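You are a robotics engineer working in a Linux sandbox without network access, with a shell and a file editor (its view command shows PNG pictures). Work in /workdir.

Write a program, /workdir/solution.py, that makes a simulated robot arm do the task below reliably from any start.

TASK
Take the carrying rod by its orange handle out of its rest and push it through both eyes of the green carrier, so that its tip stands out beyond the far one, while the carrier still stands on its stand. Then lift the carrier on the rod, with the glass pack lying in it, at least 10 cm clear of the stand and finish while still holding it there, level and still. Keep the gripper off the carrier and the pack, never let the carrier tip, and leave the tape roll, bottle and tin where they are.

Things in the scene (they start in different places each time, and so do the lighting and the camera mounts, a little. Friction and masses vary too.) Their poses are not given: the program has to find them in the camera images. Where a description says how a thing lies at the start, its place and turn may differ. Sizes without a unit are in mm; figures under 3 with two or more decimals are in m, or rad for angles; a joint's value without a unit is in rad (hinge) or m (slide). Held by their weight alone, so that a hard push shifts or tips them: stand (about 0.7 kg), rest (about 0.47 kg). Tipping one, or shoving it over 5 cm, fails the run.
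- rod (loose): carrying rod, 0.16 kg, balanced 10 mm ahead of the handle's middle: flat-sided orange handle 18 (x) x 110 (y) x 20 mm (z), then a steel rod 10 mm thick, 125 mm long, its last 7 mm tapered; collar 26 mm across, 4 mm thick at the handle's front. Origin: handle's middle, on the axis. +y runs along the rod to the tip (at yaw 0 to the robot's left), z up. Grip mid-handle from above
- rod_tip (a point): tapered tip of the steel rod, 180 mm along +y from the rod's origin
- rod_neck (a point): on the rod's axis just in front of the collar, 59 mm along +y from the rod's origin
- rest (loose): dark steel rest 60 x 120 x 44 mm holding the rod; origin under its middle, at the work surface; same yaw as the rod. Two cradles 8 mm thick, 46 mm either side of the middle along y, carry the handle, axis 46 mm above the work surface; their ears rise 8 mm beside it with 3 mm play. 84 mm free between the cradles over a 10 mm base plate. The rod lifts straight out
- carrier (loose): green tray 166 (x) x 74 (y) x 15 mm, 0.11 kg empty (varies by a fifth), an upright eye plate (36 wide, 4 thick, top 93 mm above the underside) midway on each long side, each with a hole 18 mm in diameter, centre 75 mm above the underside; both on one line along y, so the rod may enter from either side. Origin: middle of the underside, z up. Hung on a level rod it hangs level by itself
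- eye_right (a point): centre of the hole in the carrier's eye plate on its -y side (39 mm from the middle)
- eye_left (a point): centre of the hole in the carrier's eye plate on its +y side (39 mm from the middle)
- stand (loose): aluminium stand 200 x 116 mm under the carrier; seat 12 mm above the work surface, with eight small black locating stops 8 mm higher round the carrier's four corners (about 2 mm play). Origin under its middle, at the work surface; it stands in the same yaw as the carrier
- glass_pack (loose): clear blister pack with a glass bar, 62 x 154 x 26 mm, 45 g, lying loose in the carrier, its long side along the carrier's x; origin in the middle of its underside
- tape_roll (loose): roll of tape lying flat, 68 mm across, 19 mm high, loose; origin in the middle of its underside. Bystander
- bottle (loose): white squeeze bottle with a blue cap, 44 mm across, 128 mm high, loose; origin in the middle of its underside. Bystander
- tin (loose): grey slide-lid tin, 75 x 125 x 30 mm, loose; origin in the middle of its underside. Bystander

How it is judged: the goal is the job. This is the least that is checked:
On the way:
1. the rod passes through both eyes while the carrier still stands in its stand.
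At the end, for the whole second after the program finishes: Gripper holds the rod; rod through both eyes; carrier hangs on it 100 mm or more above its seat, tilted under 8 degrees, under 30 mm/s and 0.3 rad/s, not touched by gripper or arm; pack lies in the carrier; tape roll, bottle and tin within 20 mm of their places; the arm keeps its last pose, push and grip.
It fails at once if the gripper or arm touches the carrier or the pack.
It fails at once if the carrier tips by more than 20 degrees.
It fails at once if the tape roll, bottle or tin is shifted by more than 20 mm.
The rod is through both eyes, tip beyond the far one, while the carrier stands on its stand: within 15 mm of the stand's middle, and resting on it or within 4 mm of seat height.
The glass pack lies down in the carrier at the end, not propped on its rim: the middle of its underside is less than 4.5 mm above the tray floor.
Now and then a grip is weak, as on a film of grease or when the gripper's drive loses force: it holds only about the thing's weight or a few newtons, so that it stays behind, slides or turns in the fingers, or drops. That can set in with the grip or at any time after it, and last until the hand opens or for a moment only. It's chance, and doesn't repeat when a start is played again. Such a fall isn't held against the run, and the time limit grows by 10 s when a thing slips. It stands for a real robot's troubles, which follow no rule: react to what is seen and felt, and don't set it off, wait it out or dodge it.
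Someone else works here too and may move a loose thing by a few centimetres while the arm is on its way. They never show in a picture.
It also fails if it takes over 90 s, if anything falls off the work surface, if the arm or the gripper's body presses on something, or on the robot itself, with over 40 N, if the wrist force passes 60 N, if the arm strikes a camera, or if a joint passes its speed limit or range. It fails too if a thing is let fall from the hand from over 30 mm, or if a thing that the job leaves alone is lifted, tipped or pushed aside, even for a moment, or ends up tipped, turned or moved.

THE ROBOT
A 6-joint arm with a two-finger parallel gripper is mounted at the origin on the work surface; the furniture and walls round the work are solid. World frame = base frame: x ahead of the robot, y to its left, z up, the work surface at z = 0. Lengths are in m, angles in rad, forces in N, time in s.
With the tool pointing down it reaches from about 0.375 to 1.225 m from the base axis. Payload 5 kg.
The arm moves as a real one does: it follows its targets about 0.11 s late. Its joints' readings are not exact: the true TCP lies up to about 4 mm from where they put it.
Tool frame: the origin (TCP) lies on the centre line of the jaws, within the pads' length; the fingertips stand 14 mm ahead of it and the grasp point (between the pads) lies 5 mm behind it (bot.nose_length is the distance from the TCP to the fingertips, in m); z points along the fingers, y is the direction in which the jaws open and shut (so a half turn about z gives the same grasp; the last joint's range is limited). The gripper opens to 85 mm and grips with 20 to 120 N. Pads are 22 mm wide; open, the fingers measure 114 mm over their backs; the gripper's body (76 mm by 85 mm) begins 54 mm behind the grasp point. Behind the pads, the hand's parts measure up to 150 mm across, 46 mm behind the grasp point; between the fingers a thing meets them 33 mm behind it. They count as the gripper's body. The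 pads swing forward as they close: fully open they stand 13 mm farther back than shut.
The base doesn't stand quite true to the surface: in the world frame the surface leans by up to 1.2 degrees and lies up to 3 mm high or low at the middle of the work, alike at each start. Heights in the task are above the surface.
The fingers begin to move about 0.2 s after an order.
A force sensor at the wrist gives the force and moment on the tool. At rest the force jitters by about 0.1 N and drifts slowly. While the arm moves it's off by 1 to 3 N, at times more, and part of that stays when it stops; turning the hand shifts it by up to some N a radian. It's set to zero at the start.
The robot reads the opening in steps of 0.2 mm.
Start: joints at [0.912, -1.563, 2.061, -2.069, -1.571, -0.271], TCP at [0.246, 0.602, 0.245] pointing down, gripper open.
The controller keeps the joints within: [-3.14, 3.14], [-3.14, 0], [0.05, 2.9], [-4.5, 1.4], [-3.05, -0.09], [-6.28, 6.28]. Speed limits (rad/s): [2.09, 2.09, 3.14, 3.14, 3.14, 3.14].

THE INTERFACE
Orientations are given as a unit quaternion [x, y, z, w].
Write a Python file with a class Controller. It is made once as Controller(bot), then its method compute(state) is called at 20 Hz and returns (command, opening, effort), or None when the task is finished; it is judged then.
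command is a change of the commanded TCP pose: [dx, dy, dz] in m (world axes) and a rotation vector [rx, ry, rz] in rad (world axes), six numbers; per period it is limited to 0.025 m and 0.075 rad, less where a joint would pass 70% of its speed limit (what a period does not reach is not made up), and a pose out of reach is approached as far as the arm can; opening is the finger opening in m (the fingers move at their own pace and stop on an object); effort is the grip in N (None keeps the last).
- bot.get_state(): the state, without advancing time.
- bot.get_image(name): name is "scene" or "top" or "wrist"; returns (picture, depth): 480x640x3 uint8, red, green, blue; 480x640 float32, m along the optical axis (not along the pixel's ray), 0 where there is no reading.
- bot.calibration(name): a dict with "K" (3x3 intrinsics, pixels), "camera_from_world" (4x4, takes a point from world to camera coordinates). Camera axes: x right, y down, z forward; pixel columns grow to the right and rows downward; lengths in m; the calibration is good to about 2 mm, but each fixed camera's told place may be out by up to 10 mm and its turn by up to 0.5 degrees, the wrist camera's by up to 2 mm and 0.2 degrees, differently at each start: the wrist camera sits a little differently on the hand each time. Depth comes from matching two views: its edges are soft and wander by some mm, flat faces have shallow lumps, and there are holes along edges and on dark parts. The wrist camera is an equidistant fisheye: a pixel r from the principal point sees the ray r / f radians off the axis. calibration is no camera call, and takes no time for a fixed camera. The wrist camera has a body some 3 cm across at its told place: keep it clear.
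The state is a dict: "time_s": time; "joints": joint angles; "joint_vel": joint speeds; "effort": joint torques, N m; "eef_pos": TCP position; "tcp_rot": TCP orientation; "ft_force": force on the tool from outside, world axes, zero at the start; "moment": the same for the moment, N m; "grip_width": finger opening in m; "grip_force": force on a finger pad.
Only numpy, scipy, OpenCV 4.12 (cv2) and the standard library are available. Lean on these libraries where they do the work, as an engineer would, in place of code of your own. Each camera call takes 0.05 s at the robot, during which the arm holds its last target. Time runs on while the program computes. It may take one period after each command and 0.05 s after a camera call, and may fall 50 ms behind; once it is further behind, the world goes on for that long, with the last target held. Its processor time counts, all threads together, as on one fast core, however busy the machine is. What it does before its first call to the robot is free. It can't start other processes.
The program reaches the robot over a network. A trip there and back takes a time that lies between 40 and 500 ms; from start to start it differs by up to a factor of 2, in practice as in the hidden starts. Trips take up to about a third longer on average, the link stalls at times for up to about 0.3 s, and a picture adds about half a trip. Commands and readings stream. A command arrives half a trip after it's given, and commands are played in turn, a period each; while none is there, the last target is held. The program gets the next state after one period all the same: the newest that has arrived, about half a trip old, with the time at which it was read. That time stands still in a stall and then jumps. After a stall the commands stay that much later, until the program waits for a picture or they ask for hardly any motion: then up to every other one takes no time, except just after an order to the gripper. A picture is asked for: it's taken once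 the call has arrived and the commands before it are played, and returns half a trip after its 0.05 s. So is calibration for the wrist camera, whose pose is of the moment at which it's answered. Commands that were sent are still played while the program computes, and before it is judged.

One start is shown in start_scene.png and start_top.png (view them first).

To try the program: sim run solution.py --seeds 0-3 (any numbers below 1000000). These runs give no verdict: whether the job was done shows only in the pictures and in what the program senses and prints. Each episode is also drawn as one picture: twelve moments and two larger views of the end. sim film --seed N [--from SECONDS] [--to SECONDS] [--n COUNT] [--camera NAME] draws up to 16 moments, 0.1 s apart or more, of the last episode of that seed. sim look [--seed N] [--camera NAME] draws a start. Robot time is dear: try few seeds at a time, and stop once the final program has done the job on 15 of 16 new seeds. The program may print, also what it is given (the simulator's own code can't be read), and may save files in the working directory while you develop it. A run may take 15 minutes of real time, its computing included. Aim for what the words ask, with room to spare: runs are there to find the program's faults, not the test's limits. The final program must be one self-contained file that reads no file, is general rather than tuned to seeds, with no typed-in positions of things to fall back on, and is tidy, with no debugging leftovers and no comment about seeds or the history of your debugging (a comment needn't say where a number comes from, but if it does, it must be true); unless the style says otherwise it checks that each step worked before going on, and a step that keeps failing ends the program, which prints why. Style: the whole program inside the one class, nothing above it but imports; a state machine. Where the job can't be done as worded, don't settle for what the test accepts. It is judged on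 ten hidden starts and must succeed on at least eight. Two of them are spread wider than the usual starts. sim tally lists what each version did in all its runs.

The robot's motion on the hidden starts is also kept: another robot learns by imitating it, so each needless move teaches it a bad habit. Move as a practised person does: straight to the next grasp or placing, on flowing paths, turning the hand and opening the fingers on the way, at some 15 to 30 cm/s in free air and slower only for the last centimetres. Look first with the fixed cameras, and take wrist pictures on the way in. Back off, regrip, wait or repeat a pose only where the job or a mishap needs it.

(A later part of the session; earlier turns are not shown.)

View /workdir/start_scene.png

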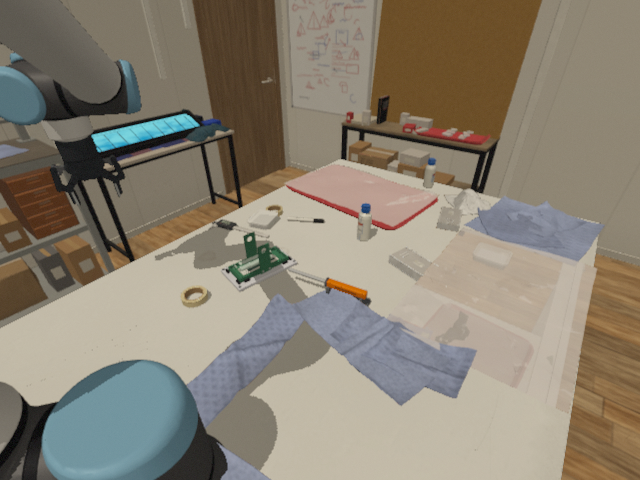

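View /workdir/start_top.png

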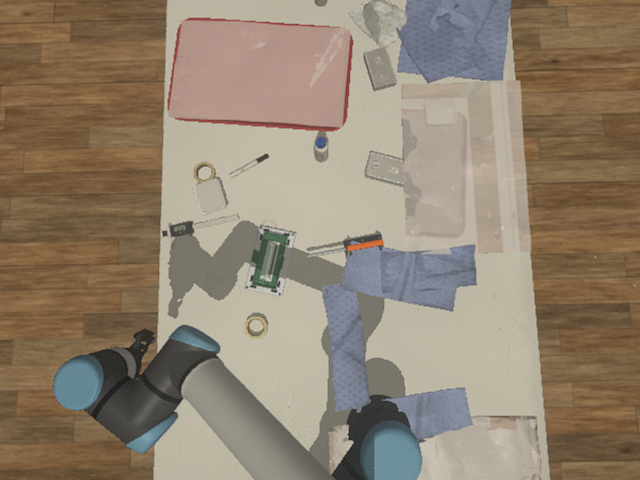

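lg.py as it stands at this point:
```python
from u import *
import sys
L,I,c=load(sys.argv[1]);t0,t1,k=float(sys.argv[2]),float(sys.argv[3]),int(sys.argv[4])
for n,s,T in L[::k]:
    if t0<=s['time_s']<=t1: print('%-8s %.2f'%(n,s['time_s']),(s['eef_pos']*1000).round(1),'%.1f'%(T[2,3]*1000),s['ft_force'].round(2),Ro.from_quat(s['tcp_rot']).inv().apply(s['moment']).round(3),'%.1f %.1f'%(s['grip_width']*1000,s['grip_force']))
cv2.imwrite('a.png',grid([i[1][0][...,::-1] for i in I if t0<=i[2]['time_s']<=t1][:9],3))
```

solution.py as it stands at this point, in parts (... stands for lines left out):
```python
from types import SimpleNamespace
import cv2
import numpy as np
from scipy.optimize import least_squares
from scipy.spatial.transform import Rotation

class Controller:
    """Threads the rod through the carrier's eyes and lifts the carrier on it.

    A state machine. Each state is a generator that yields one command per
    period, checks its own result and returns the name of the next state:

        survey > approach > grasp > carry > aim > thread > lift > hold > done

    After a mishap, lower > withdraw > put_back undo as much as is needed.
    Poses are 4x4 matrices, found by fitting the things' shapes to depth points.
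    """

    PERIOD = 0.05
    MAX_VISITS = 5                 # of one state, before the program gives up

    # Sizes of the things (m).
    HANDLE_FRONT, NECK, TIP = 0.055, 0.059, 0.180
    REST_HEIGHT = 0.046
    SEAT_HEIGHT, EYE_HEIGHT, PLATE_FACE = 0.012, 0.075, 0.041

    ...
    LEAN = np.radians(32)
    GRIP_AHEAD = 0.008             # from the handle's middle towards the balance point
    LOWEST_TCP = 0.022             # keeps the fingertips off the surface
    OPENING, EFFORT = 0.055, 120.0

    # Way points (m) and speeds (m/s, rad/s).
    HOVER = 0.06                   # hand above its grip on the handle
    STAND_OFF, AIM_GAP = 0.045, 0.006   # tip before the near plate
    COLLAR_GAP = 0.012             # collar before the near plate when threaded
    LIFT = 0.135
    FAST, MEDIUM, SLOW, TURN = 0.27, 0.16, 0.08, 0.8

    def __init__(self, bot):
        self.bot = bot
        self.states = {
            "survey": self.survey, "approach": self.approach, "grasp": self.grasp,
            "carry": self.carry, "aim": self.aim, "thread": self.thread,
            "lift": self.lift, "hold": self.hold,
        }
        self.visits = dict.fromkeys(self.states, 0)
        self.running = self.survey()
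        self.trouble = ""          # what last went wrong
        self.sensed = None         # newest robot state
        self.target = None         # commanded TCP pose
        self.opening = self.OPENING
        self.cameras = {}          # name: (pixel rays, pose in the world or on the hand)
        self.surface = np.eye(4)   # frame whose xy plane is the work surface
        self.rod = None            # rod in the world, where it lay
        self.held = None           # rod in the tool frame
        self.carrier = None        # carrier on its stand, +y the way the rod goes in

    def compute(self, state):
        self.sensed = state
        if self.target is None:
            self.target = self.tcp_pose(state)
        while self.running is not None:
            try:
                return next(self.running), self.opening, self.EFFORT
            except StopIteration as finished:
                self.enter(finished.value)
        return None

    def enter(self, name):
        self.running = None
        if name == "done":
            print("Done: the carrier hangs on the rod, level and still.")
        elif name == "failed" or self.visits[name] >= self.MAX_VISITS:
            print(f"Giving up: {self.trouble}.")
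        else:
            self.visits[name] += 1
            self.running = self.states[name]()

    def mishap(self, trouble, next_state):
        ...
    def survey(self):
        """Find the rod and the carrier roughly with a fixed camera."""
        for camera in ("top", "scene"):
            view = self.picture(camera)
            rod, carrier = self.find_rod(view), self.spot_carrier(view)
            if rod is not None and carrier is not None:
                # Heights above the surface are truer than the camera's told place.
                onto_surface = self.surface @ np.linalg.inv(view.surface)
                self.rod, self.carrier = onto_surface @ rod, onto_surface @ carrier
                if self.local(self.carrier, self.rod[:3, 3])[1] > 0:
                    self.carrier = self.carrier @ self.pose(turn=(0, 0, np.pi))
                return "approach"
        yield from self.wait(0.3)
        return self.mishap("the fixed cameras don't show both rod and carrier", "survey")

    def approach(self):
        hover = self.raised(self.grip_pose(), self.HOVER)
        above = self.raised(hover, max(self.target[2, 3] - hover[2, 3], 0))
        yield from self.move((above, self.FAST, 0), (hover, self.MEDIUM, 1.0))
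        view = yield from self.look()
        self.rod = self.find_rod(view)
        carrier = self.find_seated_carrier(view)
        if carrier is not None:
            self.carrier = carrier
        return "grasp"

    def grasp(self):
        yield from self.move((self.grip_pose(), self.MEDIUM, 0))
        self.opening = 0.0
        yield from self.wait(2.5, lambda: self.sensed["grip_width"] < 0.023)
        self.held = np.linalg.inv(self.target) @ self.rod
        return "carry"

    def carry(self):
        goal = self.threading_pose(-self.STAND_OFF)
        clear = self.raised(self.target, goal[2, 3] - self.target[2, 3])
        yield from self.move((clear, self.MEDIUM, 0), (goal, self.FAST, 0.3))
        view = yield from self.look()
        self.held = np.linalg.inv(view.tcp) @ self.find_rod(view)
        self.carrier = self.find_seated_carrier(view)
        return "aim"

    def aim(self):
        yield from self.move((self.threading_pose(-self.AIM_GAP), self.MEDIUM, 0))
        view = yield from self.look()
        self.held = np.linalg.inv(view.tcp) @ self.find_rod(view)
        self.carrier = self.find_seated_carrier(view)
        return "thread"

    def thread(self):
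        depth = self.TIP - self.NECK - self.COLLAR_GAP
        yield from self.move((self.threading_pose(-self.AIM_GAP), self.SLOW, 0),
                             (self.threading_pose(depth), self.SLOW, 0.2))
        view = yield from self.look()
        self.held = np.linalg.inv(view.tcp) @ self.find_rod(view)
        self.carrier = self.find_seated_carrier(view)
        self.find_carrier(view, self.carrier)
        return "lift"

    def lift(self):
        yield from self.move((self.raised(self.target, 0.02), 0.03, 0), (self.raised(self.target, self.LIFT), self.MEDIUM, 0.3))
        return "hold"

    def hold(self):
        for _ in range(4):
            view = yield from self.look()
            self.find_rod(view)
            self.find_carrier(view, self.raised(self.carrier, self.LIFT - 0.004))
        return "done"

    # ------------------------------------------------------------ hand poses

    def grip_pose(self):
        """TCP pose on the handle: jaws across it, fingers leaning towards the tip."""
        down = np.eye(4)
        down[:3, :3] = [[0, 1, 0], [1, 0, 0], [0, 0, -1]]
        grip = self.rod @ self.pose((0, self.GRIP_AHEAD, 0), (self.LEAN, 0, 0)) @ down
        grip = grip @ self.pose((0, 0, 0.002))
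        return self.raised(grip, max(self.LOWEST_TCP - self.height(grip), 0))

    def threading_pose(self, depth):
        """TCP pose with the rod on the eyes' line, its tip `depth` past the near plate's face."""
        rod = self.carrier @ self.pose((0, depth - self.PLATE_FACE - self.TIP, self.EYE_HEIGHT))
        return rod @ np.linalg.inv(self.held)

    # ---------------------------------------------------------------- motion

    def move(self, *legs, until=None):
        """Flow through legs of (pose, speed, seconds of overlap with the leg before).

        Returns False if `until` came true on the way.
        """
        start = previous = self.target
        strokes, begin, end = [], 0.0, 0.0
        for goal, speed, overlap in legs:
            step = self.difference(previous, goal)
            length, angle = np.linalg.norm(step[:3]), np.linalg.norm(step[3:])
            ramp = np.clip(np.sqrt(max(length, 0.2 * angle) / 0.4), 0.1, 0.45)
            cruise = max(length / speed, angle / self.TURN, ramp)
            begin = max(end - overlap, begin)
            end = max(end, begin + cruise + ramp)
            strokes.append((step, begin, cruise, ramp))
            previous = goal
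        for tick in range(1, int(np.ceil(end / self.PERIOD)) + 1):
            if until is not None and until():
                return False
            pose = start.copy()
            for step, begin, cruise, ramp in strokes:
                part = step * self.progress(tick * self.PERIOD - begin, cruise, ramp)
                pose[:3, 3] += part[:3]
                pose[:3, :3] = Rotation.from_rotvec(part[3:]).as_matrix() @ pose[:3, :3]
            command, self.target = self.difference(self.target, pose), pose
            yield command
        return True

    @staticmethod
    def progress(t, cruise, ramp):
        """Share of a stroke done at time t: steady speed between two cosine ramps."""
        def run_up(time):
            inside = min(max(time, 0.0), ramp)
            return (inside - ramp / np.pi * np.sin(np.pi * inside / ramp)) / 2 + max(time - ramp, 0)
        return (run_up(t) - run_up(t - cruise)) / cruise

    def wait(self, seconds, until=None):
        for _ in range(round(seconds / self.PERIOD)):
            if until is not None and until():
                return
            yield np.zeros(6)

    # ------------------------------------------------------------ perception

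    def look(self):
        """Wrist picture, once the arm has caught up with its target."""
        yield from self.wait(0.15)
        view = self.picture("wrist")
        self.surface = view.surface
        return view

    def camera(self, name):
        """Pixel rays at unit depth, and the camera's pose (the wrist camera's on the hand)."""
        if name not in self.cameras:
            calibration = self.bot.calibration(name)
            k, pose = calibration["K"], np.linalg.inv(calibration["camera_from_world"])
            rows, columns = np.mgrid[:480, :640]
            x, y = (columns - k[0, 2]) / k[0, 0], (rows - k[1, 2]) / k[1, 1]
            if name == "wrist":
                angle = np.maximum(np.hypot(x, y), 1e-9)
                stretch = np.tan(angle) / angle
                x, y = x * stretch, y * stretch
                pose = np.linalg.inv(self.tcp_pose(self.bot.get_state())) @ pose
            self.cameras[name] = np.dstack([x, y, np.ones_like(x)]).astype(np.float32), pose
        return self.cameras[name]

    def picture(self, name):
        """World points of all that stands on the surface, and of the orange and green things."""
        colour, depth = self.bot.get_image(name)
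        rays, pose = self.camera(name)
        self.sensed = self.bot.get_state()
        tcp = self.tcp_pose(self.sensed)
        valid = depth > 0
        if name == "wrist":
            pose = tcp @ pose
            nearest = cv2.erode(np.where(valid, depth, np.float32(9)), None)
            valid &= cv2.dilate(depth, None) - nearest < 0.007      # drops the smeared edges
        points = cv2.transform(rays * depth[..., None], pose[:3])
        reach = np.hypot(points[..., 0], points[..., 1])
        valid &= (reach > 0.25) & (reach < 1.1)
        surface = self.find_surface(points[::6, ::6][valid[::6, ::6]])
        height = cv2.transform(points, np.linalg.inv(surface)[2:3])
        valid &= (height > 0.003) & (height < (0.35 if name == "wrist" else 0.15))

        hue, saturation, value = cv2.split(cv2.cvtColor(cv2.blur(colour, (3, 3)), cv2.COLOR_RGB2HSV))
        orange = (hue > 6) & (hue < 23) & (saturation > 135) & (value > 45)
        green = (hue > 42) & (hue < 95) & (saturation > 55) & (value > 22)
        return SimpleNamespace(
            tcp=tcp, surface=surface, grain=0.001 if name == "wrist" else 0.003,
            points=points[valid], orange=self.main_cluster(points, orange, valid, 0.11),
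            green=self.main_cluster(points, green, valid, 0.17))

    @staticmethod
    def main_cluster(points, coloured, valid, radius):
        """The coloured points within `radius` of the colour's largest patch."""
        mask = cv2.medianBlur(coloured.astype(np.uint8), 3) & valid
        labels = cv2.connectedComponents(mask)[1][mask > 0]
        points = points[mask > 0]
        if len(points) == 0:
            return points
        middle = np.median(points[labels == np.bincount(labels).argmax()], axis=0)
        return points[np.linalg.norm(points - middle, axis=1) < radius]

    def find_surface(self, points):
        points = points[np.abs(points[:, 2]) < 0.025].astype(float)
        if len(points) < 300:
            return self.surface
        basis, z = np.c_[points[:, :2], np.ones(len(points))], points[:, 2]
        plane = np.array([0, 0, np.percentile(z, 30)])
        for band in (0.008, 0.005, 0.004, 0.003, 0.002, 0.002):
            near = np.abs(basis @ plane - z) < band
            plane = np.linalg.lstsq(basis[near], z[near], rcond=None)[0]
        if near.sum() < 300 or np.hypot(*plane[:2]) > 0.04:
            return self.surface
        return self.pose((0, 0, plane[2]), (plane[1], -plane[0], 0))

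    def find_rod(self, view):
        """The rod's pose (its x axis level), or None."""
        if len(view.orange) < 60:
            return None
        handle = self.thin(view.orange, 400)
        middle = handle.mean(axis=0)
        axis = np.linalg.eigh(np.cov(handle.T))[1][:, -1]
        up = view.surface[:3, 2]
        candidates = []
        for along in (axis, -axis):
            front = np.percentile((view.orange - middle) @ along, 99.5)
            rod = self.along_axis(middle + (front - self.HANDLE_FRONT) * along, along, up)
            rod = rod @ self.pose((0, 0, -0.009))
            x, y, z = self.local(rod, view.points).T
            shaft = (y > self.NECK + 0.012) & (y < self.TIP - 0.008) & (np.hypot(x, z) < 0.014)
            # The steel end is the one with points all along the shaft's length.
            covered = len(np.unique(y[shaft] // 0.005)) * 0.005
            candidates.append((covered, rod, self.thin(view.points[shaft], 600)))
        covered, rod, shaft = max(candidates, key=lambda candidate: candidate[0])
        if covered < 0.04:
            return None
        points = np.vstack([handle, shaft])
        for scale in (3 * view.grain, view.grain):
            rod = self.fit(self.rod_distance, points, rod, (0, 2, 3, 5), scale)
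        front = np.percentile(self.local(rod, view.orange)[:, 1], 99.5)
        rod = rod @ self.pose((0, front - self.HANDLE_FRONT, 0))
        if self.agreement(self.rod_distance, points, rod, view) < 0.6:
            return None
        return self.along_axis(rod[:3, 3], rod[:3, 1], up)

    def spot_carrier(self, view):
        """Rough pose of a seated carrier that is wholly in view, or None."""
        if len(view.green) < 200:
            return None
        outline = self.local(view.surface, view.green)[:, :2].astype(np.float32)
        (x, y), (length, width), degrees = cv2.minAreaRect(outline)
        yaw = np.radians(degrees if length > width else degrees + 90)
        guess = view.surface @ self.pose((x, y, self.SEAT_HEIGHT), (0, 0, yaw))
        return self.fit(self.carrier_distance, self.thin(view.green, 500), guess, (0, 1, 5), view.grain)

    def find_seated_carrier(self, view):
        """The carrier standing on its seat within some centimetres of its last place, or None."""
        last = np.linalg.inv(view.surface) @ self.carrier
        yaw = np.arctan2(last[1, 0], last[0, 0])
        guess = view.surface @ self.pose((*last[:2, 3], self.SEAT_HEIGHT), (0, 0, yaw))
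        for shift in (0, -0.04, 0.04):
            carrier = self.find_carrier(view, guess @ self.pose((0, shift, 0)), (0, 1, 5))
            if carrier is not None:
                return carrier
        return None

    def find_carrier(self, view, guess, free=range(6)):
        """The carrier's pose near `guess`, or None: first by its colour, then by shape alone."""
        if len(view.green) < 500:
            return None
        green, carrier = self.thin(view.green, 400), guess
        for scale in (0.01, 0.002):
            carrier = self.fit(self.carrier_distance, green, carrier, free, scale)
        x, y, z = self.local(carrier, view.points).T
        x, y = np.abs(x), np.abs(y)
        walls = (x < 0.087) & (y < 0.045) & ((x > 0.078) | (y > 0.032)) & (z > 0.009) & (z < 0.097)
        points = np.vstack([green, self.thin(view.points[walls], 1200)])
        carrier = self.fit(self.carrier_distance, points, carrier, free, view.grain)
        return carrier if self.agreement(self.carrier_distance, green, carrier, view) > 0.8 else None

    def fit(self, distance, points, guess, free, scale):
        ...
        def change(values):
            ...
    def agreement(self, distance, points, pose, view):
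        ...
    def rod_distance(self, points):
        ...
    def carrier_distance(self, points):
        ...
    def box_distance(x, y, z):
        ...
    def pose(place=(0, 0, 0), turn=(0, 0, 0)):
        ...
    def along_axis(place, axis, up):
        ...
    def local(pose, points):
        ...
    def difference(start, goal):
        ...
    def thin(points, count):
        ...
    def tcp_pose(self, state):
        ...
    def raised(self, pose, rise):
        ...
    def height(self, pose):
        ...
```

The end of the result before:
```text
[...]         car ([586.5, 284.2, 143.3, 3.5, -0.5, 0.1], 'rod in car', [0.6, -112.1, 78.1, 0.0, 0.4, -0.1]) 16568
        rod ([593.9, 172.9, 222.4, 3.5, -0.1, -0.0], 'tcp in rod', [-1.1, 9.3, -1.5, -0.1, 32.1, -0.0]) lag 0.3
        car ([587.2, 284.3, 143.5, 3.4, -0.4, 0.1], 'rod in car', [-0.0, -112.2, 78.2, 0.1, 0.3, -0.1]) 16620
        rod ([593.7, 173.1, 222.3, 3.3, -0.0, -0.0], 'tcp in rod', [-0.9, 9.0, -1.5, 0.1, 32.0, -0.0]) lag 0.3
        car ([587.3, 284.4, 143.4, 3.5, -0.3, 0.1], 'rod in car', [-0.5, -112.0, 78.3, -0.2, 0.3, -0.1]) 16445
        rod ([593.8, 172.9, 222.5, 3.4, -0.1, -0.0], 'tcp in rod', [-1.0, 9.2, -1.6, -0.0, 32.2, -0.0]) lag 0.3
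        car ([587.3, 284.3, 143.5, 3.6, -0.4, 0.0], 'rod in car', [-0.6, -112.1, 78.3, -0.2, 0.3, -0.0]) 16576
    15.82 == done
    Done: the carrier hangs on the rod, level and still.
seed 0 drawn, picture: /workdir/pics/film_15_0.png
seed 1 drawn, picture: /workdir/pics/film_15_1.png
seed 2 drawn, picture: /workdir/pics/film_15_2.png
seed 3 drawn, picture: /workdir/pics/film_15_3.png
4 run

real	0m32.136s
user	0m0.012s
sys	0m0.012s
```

```bash
cd /workdir; python3 lg.py 8196230792 4 15 2
```

View /workdir/a.png

View /workdir/pics/film_15_0.png

```text
grasp    4.34 [492.4   5.7 103.6] 102.8 [ 0.1   0.21 -0.26] [-0.013 -1.058  0.004] 54.9 0.0
grasp    4.44 [492.4   5.7 103.6] 97.8 [ 0.07  0.2  -0.13] [-0.008 -1.051  0.013] 54.9 0.0
grasp    4.53 [492.4   5.7 103.6] 87.0 [ 0.16  0.31 -0.17] [-0.007 -1.038  0.004] 54.9 0.0
grasp    4.64 [492.4   5.7 103.3] 72.3 [0.14 0.18 0.35] [ 0.017 -1.003  0.012] 54.9 0.0
grasp    4.72 [492.7   5.3 101.5] 58.2 [0.14 0.15 0.73] [ 0.011 -0.994 -0.002] 54.9 0.0
grasp    4.83 [493.7   4.1  95.3] 48.7 [0.1  0.49 0.49] [ 0.002 -0.975  0.013] 54.9 0.0
grasp    4.92 [495.2   2.1  84.1] 44.8 [-0.15  0.26 -0.1 ] [-0.005 -1.007  0.002] 54.9 0.0
grasp    5.03 [497.   -0.5  69. ] 44.5 [-0.15 -0.31  0.1 ] [-0.016 -1.079 -0.002] 54.9 0.0
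grasp    5.14 [498.6  -2.8  55.6] 44.5 [ 0.58 -0.49 -0.99] [-0.021 -1.179  0.012] 54.9 0.0
grasp    5.22 [499.3  -3.8  49.4] 44.5 [ 0.33  0.41 -0.67] [-0.001 -1.128  0.003] 54.9 0.0
grasp    5.33 [499.8  -4.5  45.5] 44.5 [-0.06  0.05 -0.53] [-0.009 -1.098 -0.008] 54.9 0.0
grasp    5.42 [499.9  -4.7  44.7] 44.5 [ 0.14 -0.04 -0.28] [-0.007 -1.067 -0.005] 54.9 0.0
grasp    5.53 [500.   -4.8  44.5] 44.5 [ 0.16 -0.06  0.06] [-0.001 -1.068 -0.   ] 54.9 0.0
grasp    5.63 [500.   -4.8  44.5] 44.5 [ 0.22  0.13 -0.06] [ 0.001 -1.055 -0.006] 44.3 0.0
grasp    5.72 [500.   -4.8  44.5] 44.5 [ 0.04  0.05 -0.  ] [ 0.    -1.072 -0.004] 30.5 0.0
carry    5.84 [500.3  -4.9  44.7] 45.4 [-1.58  0.7   9.06] [0.61  0.306 0.03 ] 16.3 116.9
carry    5.92 [500.3  -4.9  44.7] 51.2 [-1.47  0.25  7.28] [ 0.419 -0.012 -0.003] 16.3 116.9
carry    6.04 [500.3  -4.9  44.7] 62.4 [-1.37  0.2   7.29] [ 0.412  0.    -0.001] 16.3 116.9
carry    6.13 [500.3  -4.9  44.7] 74.7 [0.68 0.41 2.81] [-0.133 -0.599 -0.009] 16.3 117.0
carry    6.22 [499.9  -4.7  45.5] 82.8 [ 0.01  0.43 -2.22] [ 0.004 -1.366 -0.004] 16.1 117.0
carry    6.34 [499.8  -4.6  51.5] 85.3 [-0.41  0.06 -2.99] [ 0.014 -1.377  0.003] 16.1 117.0
carry    6.40 [499.8  -4.5  57. ] 85.4 [ 0.15  0.71 -1.95] [ 0.006 -1.344  0.009] 16.1 117.0
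carry    6.53 [500.2  -4.3  71.1] 85.4 [-0.17 -0.55 -1.2 ] [ 0.09  -1.32  -0.006] 16.1 117.0
carry    6.62 [503.2  -2.2  80. ] 85.4 [-0.78 -0.62 -1.01] [ 0.185 -1.326  0.007] 16.1 117.0
carry    6.72 [511.7   3.5  84. ] 85.4 [-1.57 -1.64 -0.67] [ 0.21  -1.365  0.011] 16.1 117.0
carry    6.83 [528.3  14.5  85.2] 85.4 [-0.35  0.08 -3.12] [ 0.023 -1.326  0.003] 16.1 117.0
carry    6.92 [545.8  26.1  85.4] 85.4 [-1.18  0.68 -2.01] [ 0.005 -1.294  0.009] 16.1 117.0
carry    7.04 [569.6  42.1  85.5] 85.4 [ 0.46  0.44 -1.91] [ 0.035 -1.316 -0.004] 16.1 117.0
carry    7.13 [589.   55.1  85.5] 85.4 [ 0.11  1.52 -0.89] [-0.077 -1.294 -0.01 ] 16.1 117.0
carry    7.23 [607.5  67.6  85.5] 85.4 [ 1.23  0.22 -2.55] [-0.195 -1.264  0.001] 16.1 117.0
aim      7.33 [620.   76.2  85.4] 85.3 [ 1.12  0.68 -1.42] [-0.225 -1.251 -0.001] 16.1 117.0
aim      7.87 [627.7  81.8  85.3] 85.3 [ 0.21  0.14 -1.54] [-0.015 -1.305 -0.002] 16.1 117.0
aim      7.91 [627.8  81.8  85.3] 85.0 [ 0.35  0.11 -1.68] [ 0.002 -1.311 -0.01 ] 16.1 117.0
aim      8.00 [627.7  81.8  85.3] 84.6 [ 0.21  0.2  -1.51] [-0.011 -1.314 -0.004] 16.1 117.0
aim      8.14 [627.5  82.7  85.3] 84.3 [ 0.46 -0.18 -1.42] [-0.012 -1.355 -0.005] 16.1 117.0
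aim      8.27 [626.4  86.6  85.1] 84.2 [ 0.19 -0.8  -1.74] [-0.003 -1.415 -0.012] 16.1 117.0
aim      8.34 [625.1  91.2  85. ] 84.1 [ 0.38 -0.96 -1.87] [ 0.008 -1.394 -0.013] 16.1 117.0
aim      8.45 [622.5 100.5  84.7] 84.1 [ 0.81 -0.01 -1.87] [-0.002 -1.329 -0.006] 16.1 117.0
thread   8.56 [619.4 111.1  84.3] 84.1 [-0.13  0.95 -1.89] [-0.    -1.228  0.017] 16.1 117.0
thread   9.06 [617.  119.4  84.1] 84.0 [ 0.08  0.17 -1.66] [-0.008 -1.309  0.   ] 16.1 117.0
thread   9.17 [617.  119.4  84.1] 84.0 [ 0.06  0.08 -1.67] [-0.01  -1.306 -0.007] 16.1 117.0
thread   9.26 [617.  119.4  84. ] 83.9 [ 0.15  0.2  -1.56] [-0.006 -1.308  0.001] 16.1 117.0
thread   9.35 [617.  119.6  84. ] 83.8 [ 0.13 -0.14 -1.61] [ 0.01  -1.336  0.   ] 16.1 117.0
thread   9.46 [616.8 120.6  84. ] 83.8 [ 0.32 -0.06 -1.95] [-0.006 -1.342  0.005] 16.1 117.0
thread   9.57 [616.  123.3  83.9] 83.7 [ 0.47 -0.14 -1.42] [-0.012 -1.366  0.002] 16.1 117.0
thread   9.63 [615.  126.3  83.9] 83.6 [ 0.12 -0.36 -1.71] [-0.007 -1.337 -0.001] 16.1 117.0
thread   9.74 [612.8 133.2  83.8] 83.5 [ 0.55 -0.18 -1.27] [-0.004 -1.326 -0.002] 16.1 117.0
thread   9.87 [609.7 142.4  83.7] 83.4 [ 0.59  0.02 -1.53] [-0.015 -1.307  0.002] 16.1 117.0
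thread   9.97 [607.2 150.   83.6] 83.4 [-0.01  0.12 -2.21] [-0.01  -1.308 -0.001] 16.1 117.0
thread   10.07 [604.7 157.6  83.5] 83.3 [ 0.69  0.16 -1.75] [-0.001 -1.308 -0.003] 16.1 117.0
thread   10.17 [602.2 165.2  83.4] 83.2 [ 0.15  0.36 -1.07] [-0.001 -1.297 -0.007] 16.1 117.0
thread   10.26 [599.9 172.1  83.4] 83.1 [ 0.67 -0.09 -1.05] [-0.001 -1.305 -0.013] 16.1 117.0
thread   10.34 [597.9 178.5  83.3] 83.0 [ 0.79 -0.36 -1.55] [-0.003 -1.32   0.002] 16.1 117.0
thread   10.46 [594.9 187.3  83.2] 83.0 [ 0.43  0.1  -1.41] [-0.013 -1.293  0.004] 16.1 117.0
thread   10.57 [592.2 195.5  83.1] 82.9 [ 0.24  0.17 -2.18] [-0.002 -1.302  0.005] 16.1 117.0
thread   10.67 [589.7 203.1  83. ] 82.9 [-0.07  0.12 -1.61] [-0.001 -1.306  0.002] 16.1 117.0
thread   10.76 [587.4 210.1  83. ] 82.9 [-0.11  0.46 -2.15] [-0.005 -1.299 -0.008] 16.1 117.0
thread   10.80 [586.4 213.2  82.9] 82.9 [-0.21  0.73 -1.85] [-0.005 -1.295  0.004] 16.1 117.0
thread   10.95 [583.2 222.8  82.8] 82.9 [ 0.3   0.83 -1.21] [ 0.004 -1.251 -0.003] 16.1 117.0
lift     11.43 [581.2 228.9  82.8] 83.3 [ 0.11  0.04 -1.71] [-0.004 -1.309  0.013] 16.1 117.0
lift     11.53 [581.2 228.9  82.8] 85.5 [ 0.19  0.04 -1.77] [-0.009 -1.3   -0.   ] 16.1 117.0
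lift     11.59 [581.2 228.9  82.8] 88.5 [ 0.21 -0.14 -1.71] [-0.012 -1.302 -0.005] 16.1 117.0
lift     11.72 [581.2 228.9  82.8] 91.5 [ 0.27 -0.19 -1.78] [-0.005 -1.307 -0.002] 16.1 117.0
lift     11.82 [581.2 228.9  83.3] 94.5 [ 0.27  0.02 -1.98] [-0.004 -1.318 -0.007] 16.1 117.0
lift     11.90 [581.1 228.9  84.4] 97.5 [ 0.18  0.25 -1.61] [-0.004 -1.335 -0.003] 16.1 117.0
lift     12.00 [581.2 229.   86.9] 101.3 [ 0.64 -0.03 -3.54] [-0.027 -1.651 -0.01 ] 16.1 117.0
lift     12.14 [581.1 229.   91. ] 107.9 [ 0.29  0.4  -3.48] [-0.001 -1.705 -0.008] 16.1 117.1
lift     12.25 [581.1 229.   94.3] 118.1 [ 0.2   0.37 -3.23] [-0.003 -1.687 -0.005] 16.1 117.1
lift     12.34 [581.1 229.   97.1] 132.5 [ 0.55 -0.16 -3.6 ] [ 0.004 -1.713  0.003] 16.1 117.1
lift     12.43 [581.  229.  100.3] 148.4 [ 0.01 -0.06 -2.96] [ 0.01  -1.698 -0.011] 16.1 117.1
lift     12.53 [581.  229.1 105.9] 164.4 [ 0.06 -0.   -3.65] [-0.005 -1.749 -0.01 ] 16.1 117.1
lift     12.64 [580.9 229.2 115.6] 180.4 [ 0.35  0.12 -3.72] [-0.014 -1.781  0.003] 16.1 117.1
lift     12.73 [580.9 229.3 127.5] 195.9 [ 0.06 -0.38 -3.03] [-0.014 -1.73  -0.003] 16.1 117.1
lift     12.83 [581.  229.4 142.7] 208.3 [ 0.54  0.15 -3.26] [-0.007 -1.718  0.007] 16.1 117.1
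lift     12.95 [581.  229.6 161.2] 215.4 [ 0.65  0.36 -2.52] [-0.016 -1.703  0.007] 16.1 117.1
lift     13.03 [581.  229.7 173.2] 217.7 [-0.32  0.37 -2.94] [ 0.002 -1.695 -0.003] 16.1 117.1
lift     13.15 [580.9 229.9 192.6] 217.9 [ 0.06  0.8  -2.23] [ 0.    -1.638  0.002] 16.1 117.1
hold     13.22 [580.9 230.  201.5] 217.9 [ 1.14 -0.16 -1.87] [-0.005 -1.619 -0.002] 16.1 117.0
hold     13.35 [580.9 230.1 213.3] 217.9 [ 0.59  0.05 -2.5 ] [-0.006 -1.615  0.003] 16.1 117.0
hold     13.82 [580.7 230.2 217.6] 217.9 [ 0.32  0.27 -3.36] [ 0.008 -1.696  0.007] 16.1 117.1
hold     14.29 [580.7 230.2 217.6] 217.9 [ 0.41  0.4  -3.24] [-0.011 -1.709 -0.   ] 16.1 117.1
hold     14.44 [580.7 230.2 217.6] 217.9 [ 0.22  0.21 -3.47] [-0.003 -1.691 -0.001] 16.1 117.1
hold     14.93 [580.7 230.2 217.6] 217.9 [ 0.32  0.12 -3.27] [-0.007 -1.694 -0.002] 16.1 117.1
```

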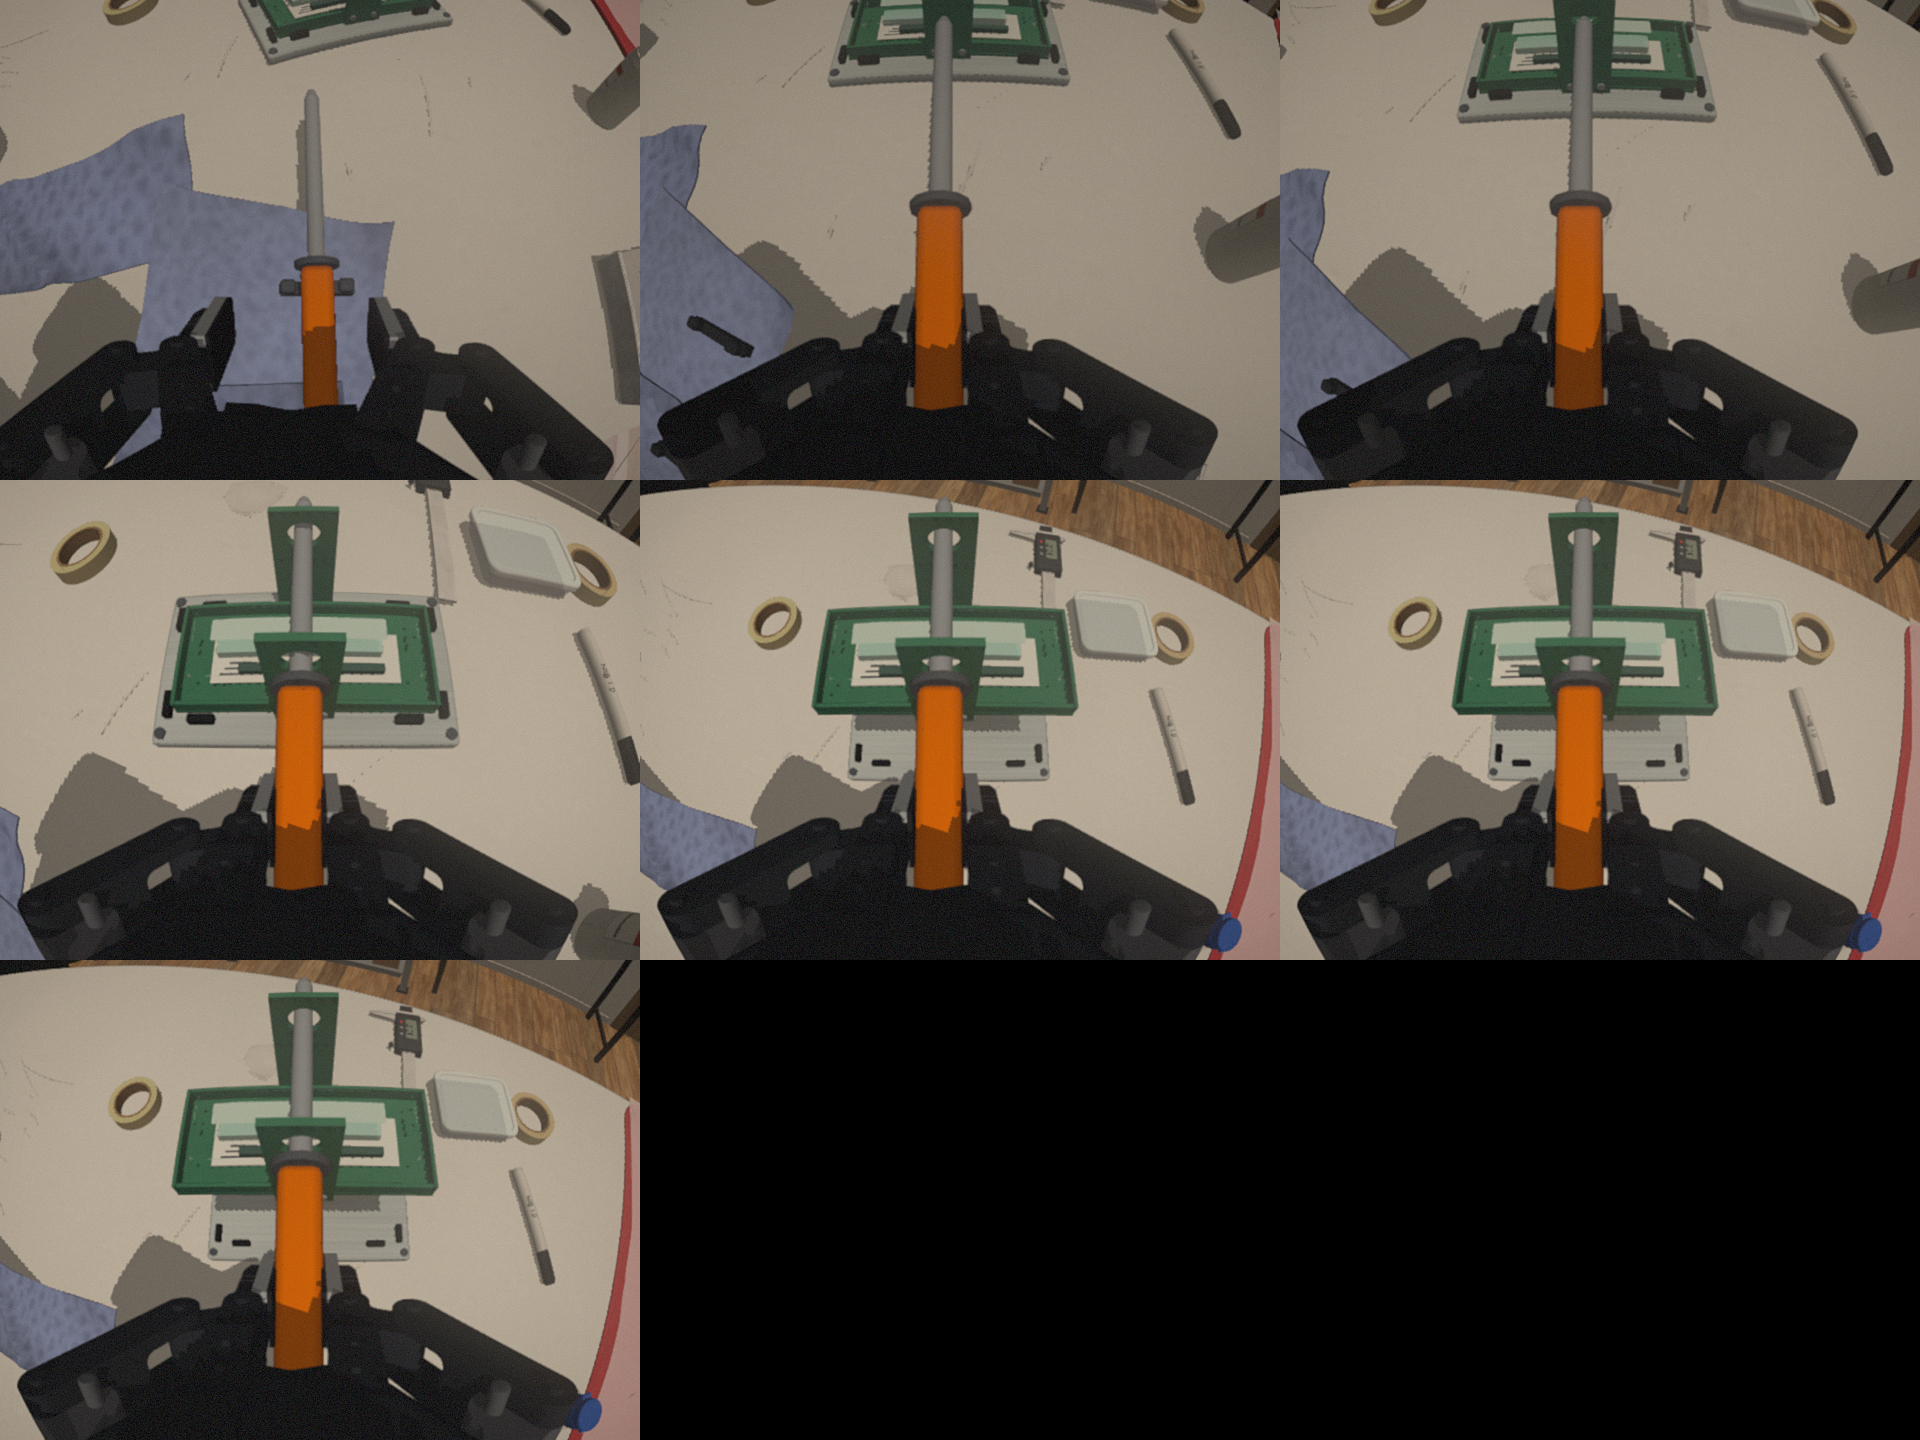

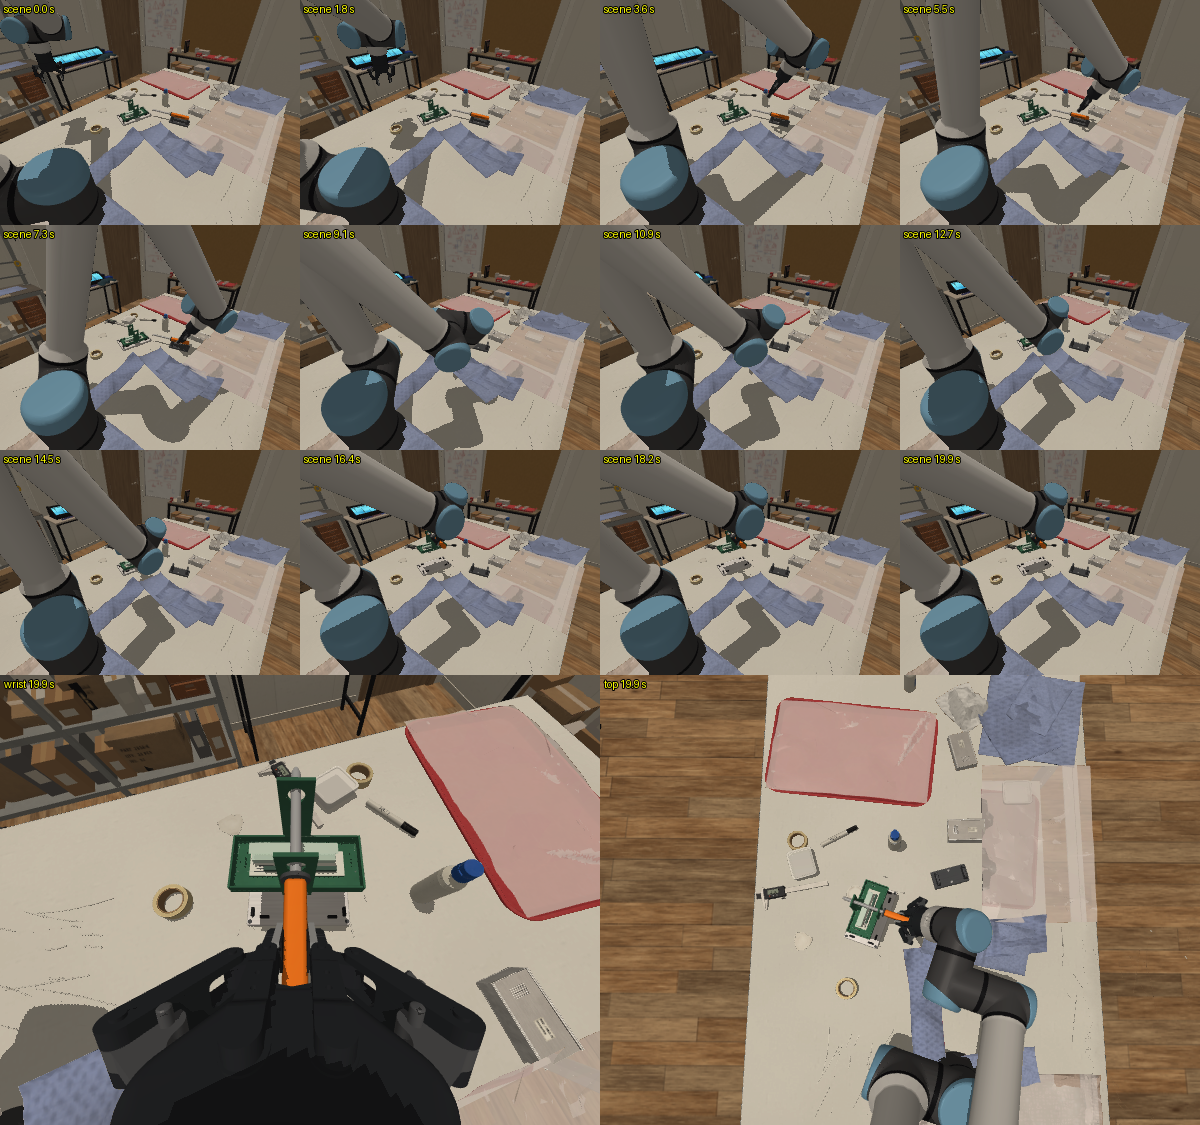

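```bash
cd /workdir; python3 - <<'E'
s=open('solution.py').read()
def between(a,b,new):
    global s
    i=s.index(a);j=s.index(b,i);s=s[:i]+new+s[j:]
between('        survey > approach','    Poses are 4x4','''        survey > approach > inspect > grasp > carry > aim > thread > lift > hold > done

    After a slip, lower > withdraw > put_back > let_go undo as much as a new grip needs.
''')
between('    MAX_VISITS','\n','    MAX_VISITS = 6                 # of one state, before the program gives up')
between('    STAND_OFF, AIM_GAP','    def __init__','''    STAND_OFF = 0.045              # tip before the near plate for the last look
    DEPTH = 0.109                  # tip past that plate's face when threaded: collar 12 mm short
    TRIAL_LIFT, LIFT = 0.022, 0.135
    FAST, MEDIUM, SLOW, CREEP, TURN = 0.27, 0.16, 0.09, 0.025, 0.8

''')
between('        self.states = {','        self.visits','''        self.states = {state.__name__: state for state in (
            self.survey, self.approach, self.inspect, self.grasp, self.carry, self.aim,
            self.thread, self.lift, self.hold, self.level, self.lower, self.withdraw,
            self.put_back, self.let_go, self.step_aside)}
''')
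s=s.replace('''        self.target = None         # commanded TCP pose
''','''        self.home = None           # TCP pose at the start
        self.target = None         # commanded TCP pose
''').replace("self.target = self.tcp_pose(state)","self.home = self.target = self.tcp_pose(state)")
s=s.replace('''the way the rod goes in
''','''the way the rod goes in
        self.depth = None          # tip past the near plate's face, as last seen
''')
between('        yield from self.wait(0.3)\n        return self.mishap("the fixed','    # ------------------------------------------------------------ hand poses','''        yield from self.wait(0.3)
        return self.mishap("the fixed cameras don't show both rod and carrier", "step_aside")

    def approach(self):
        """Fly to just above the handle, turning the hand and setting the fingers on the way."""
        hover = self.raised(self.grip_pose(), self.HOVER)
        yield from self.move(*self.legs_over(hover, 0), (hover, self.MEDIUM, 1.0))
        return "inspect"

    def inspect(self):
        """Find the rod exactly with the wrist camera."""
        view = yield from self.look()
        rod = self.find_rod(view)
        if rod is None:
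            return self.mishap("the wrist camera doesn't show the rod", "survey")
        self.rod = rod
        self.update_carrier(view)
        return "grasp"

    def grasp(self):
        """Come down round the handle and close on it."""
        grip = self.grip_pose()
        aside = np.linalg.norm(self.difference(self.target, grip)[:2]) > 0.018
        legs = self.legs_over(grip, 0.04) if aside else []
        if not (yield from self.move(*legs, (grip, self.MEDIUM, 0.3), until=self.bump(10))):
            yield from self.move((self.raised(self.target, self.HOVER), self.MEDIUM, 0))
            return self.mishap("the fingers met something on the way down", "inspect")
        self.opening = 0.0
        yield from self.wait(2.0, lambda: self.sensed["grip_force"] > self.EFFORT / 2)
        if not self.grip_is_firm():
            return self.mishap("the fingers have no firm grip on the handle", "let_go")
        self.held = np.linalg.inv(self.target) @ self.rod
        return "carry"

    def carry(self):
        """Lift the rod straight out and bring it onto the eyes' line."""
        goal = self.threading_pose(-self.STAND_OFF)
        if not (yield from self.move(*self.legs_over(goal, 0), (goal, self.MEDIUM, 0.5),
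                                     until=self.hand_is_empty)):
            return self.mishap("the rod slipped out of the fingers", "let_go")
        return "aim"

    def aim(self):
        """Measure rod and carrier in one picture, and go on once they are in line."""
        view = yield from self.look()
        rod, slipped = self.check_grip(view)
        if rod is None:
            return self.rod_missing("aim")
        if slipped:
            return self.mishap("the rod slipped in the fingers", "put_back")
        if not self.update_carrier(view):
            yield from self.move((self.raised(self.target, 0.04), self.MEDIUM, 0))
            return self.mishap("the wrist camera doesn't show the carrier", "aim")
        if self.off_line(rod, self.carrier) > 0.008 or self.tip_depth(rod, self.carrier) < -0.06:
            yield from self.move((self.threading_pose(-self.STAND_OFF / 2), self.MEDIUM, 0))
            return self.mishap("the carrier is not where it was seen", "aim")
        self.depth = self.tip_depth(rod, self.carrier)
        return "thread"

    def thread(self):
        """Push the rod through both eyes, and see that it is through."""
        yield from self.move((self.threading_pose(self.depth), self.SLOW, 0),
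                             (self.threading_pose(self.DEPTH), self.SLOW, 0.2),
                             until=self.bump(5, or_else=self.hand_is_empty))
        view = yield from self.look()
        rod, slipped = self.check_grip(view)
        if rod is None:
            return self.rod_missing("withdraw")
        if slipped:
            return self.mishap("the rod slipped in the fingers", "withdraw")
        if not self.update_carrier(view) or self.off_line(rod, self.carrier) > 0.006:
            return self.mishap("the rod missed an eye", "withdraw")
        self.depth = self.tip_depth(rod, self.carrier)
        if self.depth < self.DEPTH - 0.008:
            return self.mishap("the rod stopped short", "thread")
        return "lift"

    def lift(self):
        """Ease the carrier out of its stops, and go on up while its weight is felt."""
        start = self.threading_pose(self.depth)
        bare, floor = self.pitching_moment(), self.height(start)
        unloaded = []

        def weight_missing():
            risen = self.height(self.tcp_pose(self.sensed)) - floor > 0.008
            unloaded.append(risen and self.pitching_moment() - bare < 0.17)
            return unloaded[-2:] == [True, True]

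        if not (yield from self.move((self.raised(start, 0.002), self.CREEP, 0),
                                     (self.raised(start, self.TRIAL_LIFT), self.CREEP, 0.2),
                                     (self.raised(start, self.LIFT), self.MEDIUM, 0.25),
                                     until=weight_missing)):
            return self.mishap("the carrier's weight is not felt", "hold")
        return "hold"

    def hold(self):
        """See in two pictures running that the carrier hangs high, level and still."""
        before = None
        for _ in range(12):
            view = yield from self.look()
            rod, slipped = self.check_grip(view)
            if rod is None:
                return self.rod_missing("hold")
            carrier = self.find_carrier(view, rod @ np.linalg.inv(self.rod_in_eyes(self.depth)))
            if carrier is None or self.off_line(rod, carrier) > 0.009:
                return self.mishap("the carrier is not seen on the rod",
                                   "withdraw" if self.update_carrier(view) else "hold")
            self.depth = self.tip_depth(rod, carrier)
            clearance = self.height(carrier) - self.SEAT_HEIGHT
            if (self.depth < 2 * self.PLATE_FACE + 0.01 or not self.grip_is_firm()
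                    or (slipped and clearance < 0.025)):
                return self.mishap("the rod doesn't carry the carrier safely", "lower")
            if clearance < self.LIFT - 0.02 or self.tilt(carrier) > np.radians(4):
                return self.mishap("the carrier hangs low or tilted", "level")
            if not self.pack_lies_in(view, carrier):
                return self.mishap("the pack is not seen lying in the carrier", "hold")
            if before is not None:
                change = self.difference(before, carrier)
                if np.linalg.norm(change[:3]) < 0.0015 and np.linalg.norm(change[3:]) < 0.012:
                    return "done"
            before = carrier
        return self.mishap("the carrier keeps swinging", "hold")

    # ------------------------------------------------------- recovery states

    def level(self):
        """Bring the loaded rod level and to its full height."""
        goal = self.raised(self.threading_pose(self.depth), self.LIFT)
        yield from self.move((goal, self.SLOW, 0), until=self.hand_is_empty)
        return "hold"

    def lower(self):
        """Set the carrier back on its seat."""
        seated = self.threading_pose(self.depth)
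        above = np.clip(self.height(self.target @ self.held) - self.height(seated) - 0.04, 0, 0.02)
        yield from self.move((self.raised(seated, above), self.SLOW, 0), (seated, self.CREEP, 0.1),
                             until=self.bump(12))
        view = yield from self.look()
        if self.check_grip(view)[0] is None:
            return self.rod_missing("withdraw")
        self.update_carrier(view)
        return "withdraw"

    def withdraw(self):
        """Draw the rod back until its tip is clear of the carrier."""
        rod = self.target @ self.held
        depth = self.tip_depth(rod, self.carrier)
        in_eyes = self.off_line(rod, self.carrier) < 0.015
        start = self.threading_pose(depth) if in_eyes else self.target
        clear = self.pose(-max(depth + 0.025, 0) * self.carrier[:3, 1]) @ start
        yield from self.move((start, self.SLOW, 0), (clear, self.SLOW, 0.1), until=self.hand_is_empty)
        view = yield from self.look()
        if self.check_grip(view)[0] is None:
            return self.rod_missing("put_back")
        return "put_back"

    def put_back(self):
        """Lay the rod down where it was picked up."""
        yield from self.move(*self.legs_over(self.rod @ np.linalg.inv(self.held), 0.03),
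                             until=self.hand_is_empty)
        view = yield from self.look()
        self.check_grip(view)
        if not self.hand_is_empty():
            place = self.rod @ np.linalg.inv(self.held)
            yield from self.move((self.raised(place, 0.012), self.SLOW, 0),
                                 (self.raised(place, 0.001), self.CREEP, 0.1), until=self.bump(6))
        return "let_go"

    def let_go(self):
        self.opening = self.OPENING
        yield from self.wait(2.0, lambda: self.sensed["grip_width"] > self.OPENING - 0.01)
        return "inspect"

    def step_aside(self):
        """Take the arm out of the fixed cameras' view."""
        yield from self.move(*self.legs_over(self.home, 0))
        return "survey"

    def rod_missing(self, if_still_felt):
        if self.hand_is_empty():
            return self.mishap("the rod slipped out of the fingers", "let_go")
        return self.mishap("the wrist camera doesn't show the rod in the hand", if_still_felt)

    # ---------------------------------------------------------------- checks

    def hand_is_empty(self):
        return self.sensed["grip_width"] < 0.008

    def grip_is_firm(self):
        return 0.013 < self.sensed["grip_width"] < 0.023 and self.sensed["grip_force"] > self.EFFORT / 2

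    def pitching_moment(self):
        """Moment about the jaws' axis, positive where it turns the rod's tip down."""
        return -self.sensed["moment"] @ self.target[:3, 1]

    def bump(self, newtons, or_else=lambda: False):
        """A test that comes true when the wrist force has changed by `newtons` from now."""
        resting = self.sensed["ft_force"].copy()
        return lambda: np.linalg.norm(self.sensed["ft_force"] - resting) > newtons or or_else()

    def check_grip(self, view):
        """Measure the rod in the hand anew. Returns its pose (or None) and whether it slipped."""
        rod = None if self.hand_is_empty() else self.find_rod(view)
        if rod is None:
            return None, True
        before, self.held = self.held, np.linalg.inv(view.tcp) @ rod
        # Closing centres the rod between the pads; only motion along them is a slip.
        x, _, z, _, turn, _ = self.difference(before, self.held)
        return rod, np.hypot(x, z) > 0.004 or abs(turn) > np.radians(2) or not self.grip_is_firm()

    def tip_depth(self, rod, carrier):
        """How far the tip is past the near plate's face."""
        return self.local(carrier, rod[:3, 3] + self.TIP * rod[:3, 1])[1] + self.PLATE_FACE

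    def off_line(self, rod, carrier):
        """The larger of the two eyes' distances from the rod's axis."""
        eyes = np.array([(carrier @ (0, y, self.EYE_HEIGHT, 1))[:3] for y in (-0.039, 0.039)])
        x, _, z = self.local(rod, eyes).T
        return np.hypot(x, z).max()

    def pack_lies_in(self, view, carrier):
        """Whether something fills the tray, no higher than a pack that lies flat."""
        x, y, z = self.local(carrier, view.points).T
        inside = (np.abs(x) < 0.075) & (np.abs(y) < 0.03) & (z > 0.008) & (z < 0.055)
        return inside.sum() > 300 and np.percentile(z[inside], 95) < 0.033

''')
between('    def threading_pose','    # ---------------------------------------------------------------- motion','''    def rod_in_eyes(self, depth):
        """Rod in the carrier's frame: on the eyes' line, its tip `depth` past the near plate's face."""
        return self.pose((0, depth - self.PLATE_FACE - self.TIP, self.EYE_HEIGHT))

    def threading_pose(self, depth):
        return self.carrier @ self.rod_in_eyes(depth) @ np.linalg.inv(self.held)

    def legs_over(self, goal, clearance):
        """Legs that rise, if need be, and cross to at least `clearance` above the goal."""
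        rise = self.height(goal) + clearance - self.height(self.target)
        return [(self.raised(self.target, max(rise, 0)), self.MEDIUM, 0),
                (self.raised(goal, clearance + max(-rise, 0)), self.FAST, 0.3)]

''')
between('    def find_seated_carrier','    def find_carrier','''    def update_carrier(self, view):
        """Find the standing carrier within some centimetres of its last place. False if not seen."""
        last = np.linalg.inv(view.surface) @ self.carrier
        yaw = np.arctan2(last[1, 0], last[0, 0])
        seat = view.surface @ self.pose((*last[:2, 3], self.SEAT_HEIGHT), (0, 0, yaw))
        for free in ((0, 1, 5), range(6)):          # flat on its seat, or else askew
            for shift in (0, -0.04, 0.04):
                carrier = self.find_carrier(view, seat @ self.pose((0, shift, 0)), free)
                if carrier is not None and self.tilt(carrier) < np.radians(15):
                    self.carrier = carrier
                    return True
        return False

''')
s+='''
    def tilt(self, pose):
        return np.arccos(np.clip(pose[:3, 2] @ self.surface[:3, 2], -1, 1))
'''
s=s.replace('elif name == "failed" or self.visits','elif self.visits')
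open('solution.py','w').write(s)
E
cat solution.py wrap.txt > dev.py; sim run dev.py --seeds 4-11 > log1; grep -v -e '  rod (' -e '  car (' -e == -e printed -e drawn log1
```

```text
seed 4: ran (15.31 s, 0.06 s of it while the program computed)
  peaks (forces smoothed over 0.04 s; joint_speed as a share of its limit): {'wrist_N': 6.08, 'joint_speed': 0.32}
    id 8339864405
    Done: the carrier hangs on the rod, level and still.
seed 5: ran (15.72 s, 0.06 s of it while the program computed)
  peaks (forces smoothed over 0.04 s; joint_speed as a share of its limit): {'wrist_N': 6.11, 'joint_speed': 0.31}
    id 8340062665
    Done: the carrier hangs on the rod, level and still.
seed 6: ran (19.75 s, 0.06 s of it while the program computed)
  peaks (forces smoothed over 0.04 s; joint_speed as a share of its limit): {'wrist_N': 8.68, 'joint_speed': 0.33}
    id 8340034183
    6.8 s: the rod slipped out of the fingers -> let_go
    Done: the carrier hangs on the rod, level and still.
seed 7: ran (15.15 s, 0.06 s of it while the program computed)
  peaks (forces smoothed over 0.04 s; joint_speed as a share of its limit): {'wrist_N': 8.24, 'joint_speed': 0.39}
    id 8339975845
    Done: the carrier hangs on the rod, level and still.
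seed 8: ran (16.15 s)
  peaks (forces smoothed over 0.04 s; joint_speed as a share of its limit): {'wrist_N': 7.09, 'joint_speed': 0.32}
    id 8360716332
        car None 0
        car None 0
        car None 0
        car None 0
        car None 0
        car None 0
    Done: the carrier hangs on the rod, level and still.
seed 9: ran (15.37 s, 0.05 s of it while the program computed)
  peaks (forces smoothed over 0.04 s; joint_speed as a share of its limit): {'wrist_N': 8.65, 'joint_speed': 0.36}
    id 8361691320
    Done: the carrier hangs on the rod, level and still.
seed 10: ran (27.67 s, 0.05 s of it while the program computed)
  peaks (forces smoothed over 0.04 s; joint_speed as a share of its limit): {'wrist_N': 8.07, 'joint_speed': 0.37}
    id 8362715680
        rod None lag 0.0
    5.7 s: the wrist camera doesn't show the rod -> survey
        rod None lag 0.0
    6.9 s: the fixed cameras don't show both rod and carrier -> step_aside
    Done: the carrier hangs on the rod, level and still.
seed 11: ran (16.54 s)
  peaks (forces smoothed over 0.04 s; joint_speed as a share of its limit): {'wrist_N': 7.61, 'joint_speed': 0.41}
    id 8376626861
    Done: the carrier hangs on the rod, level and still.
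8 run
```

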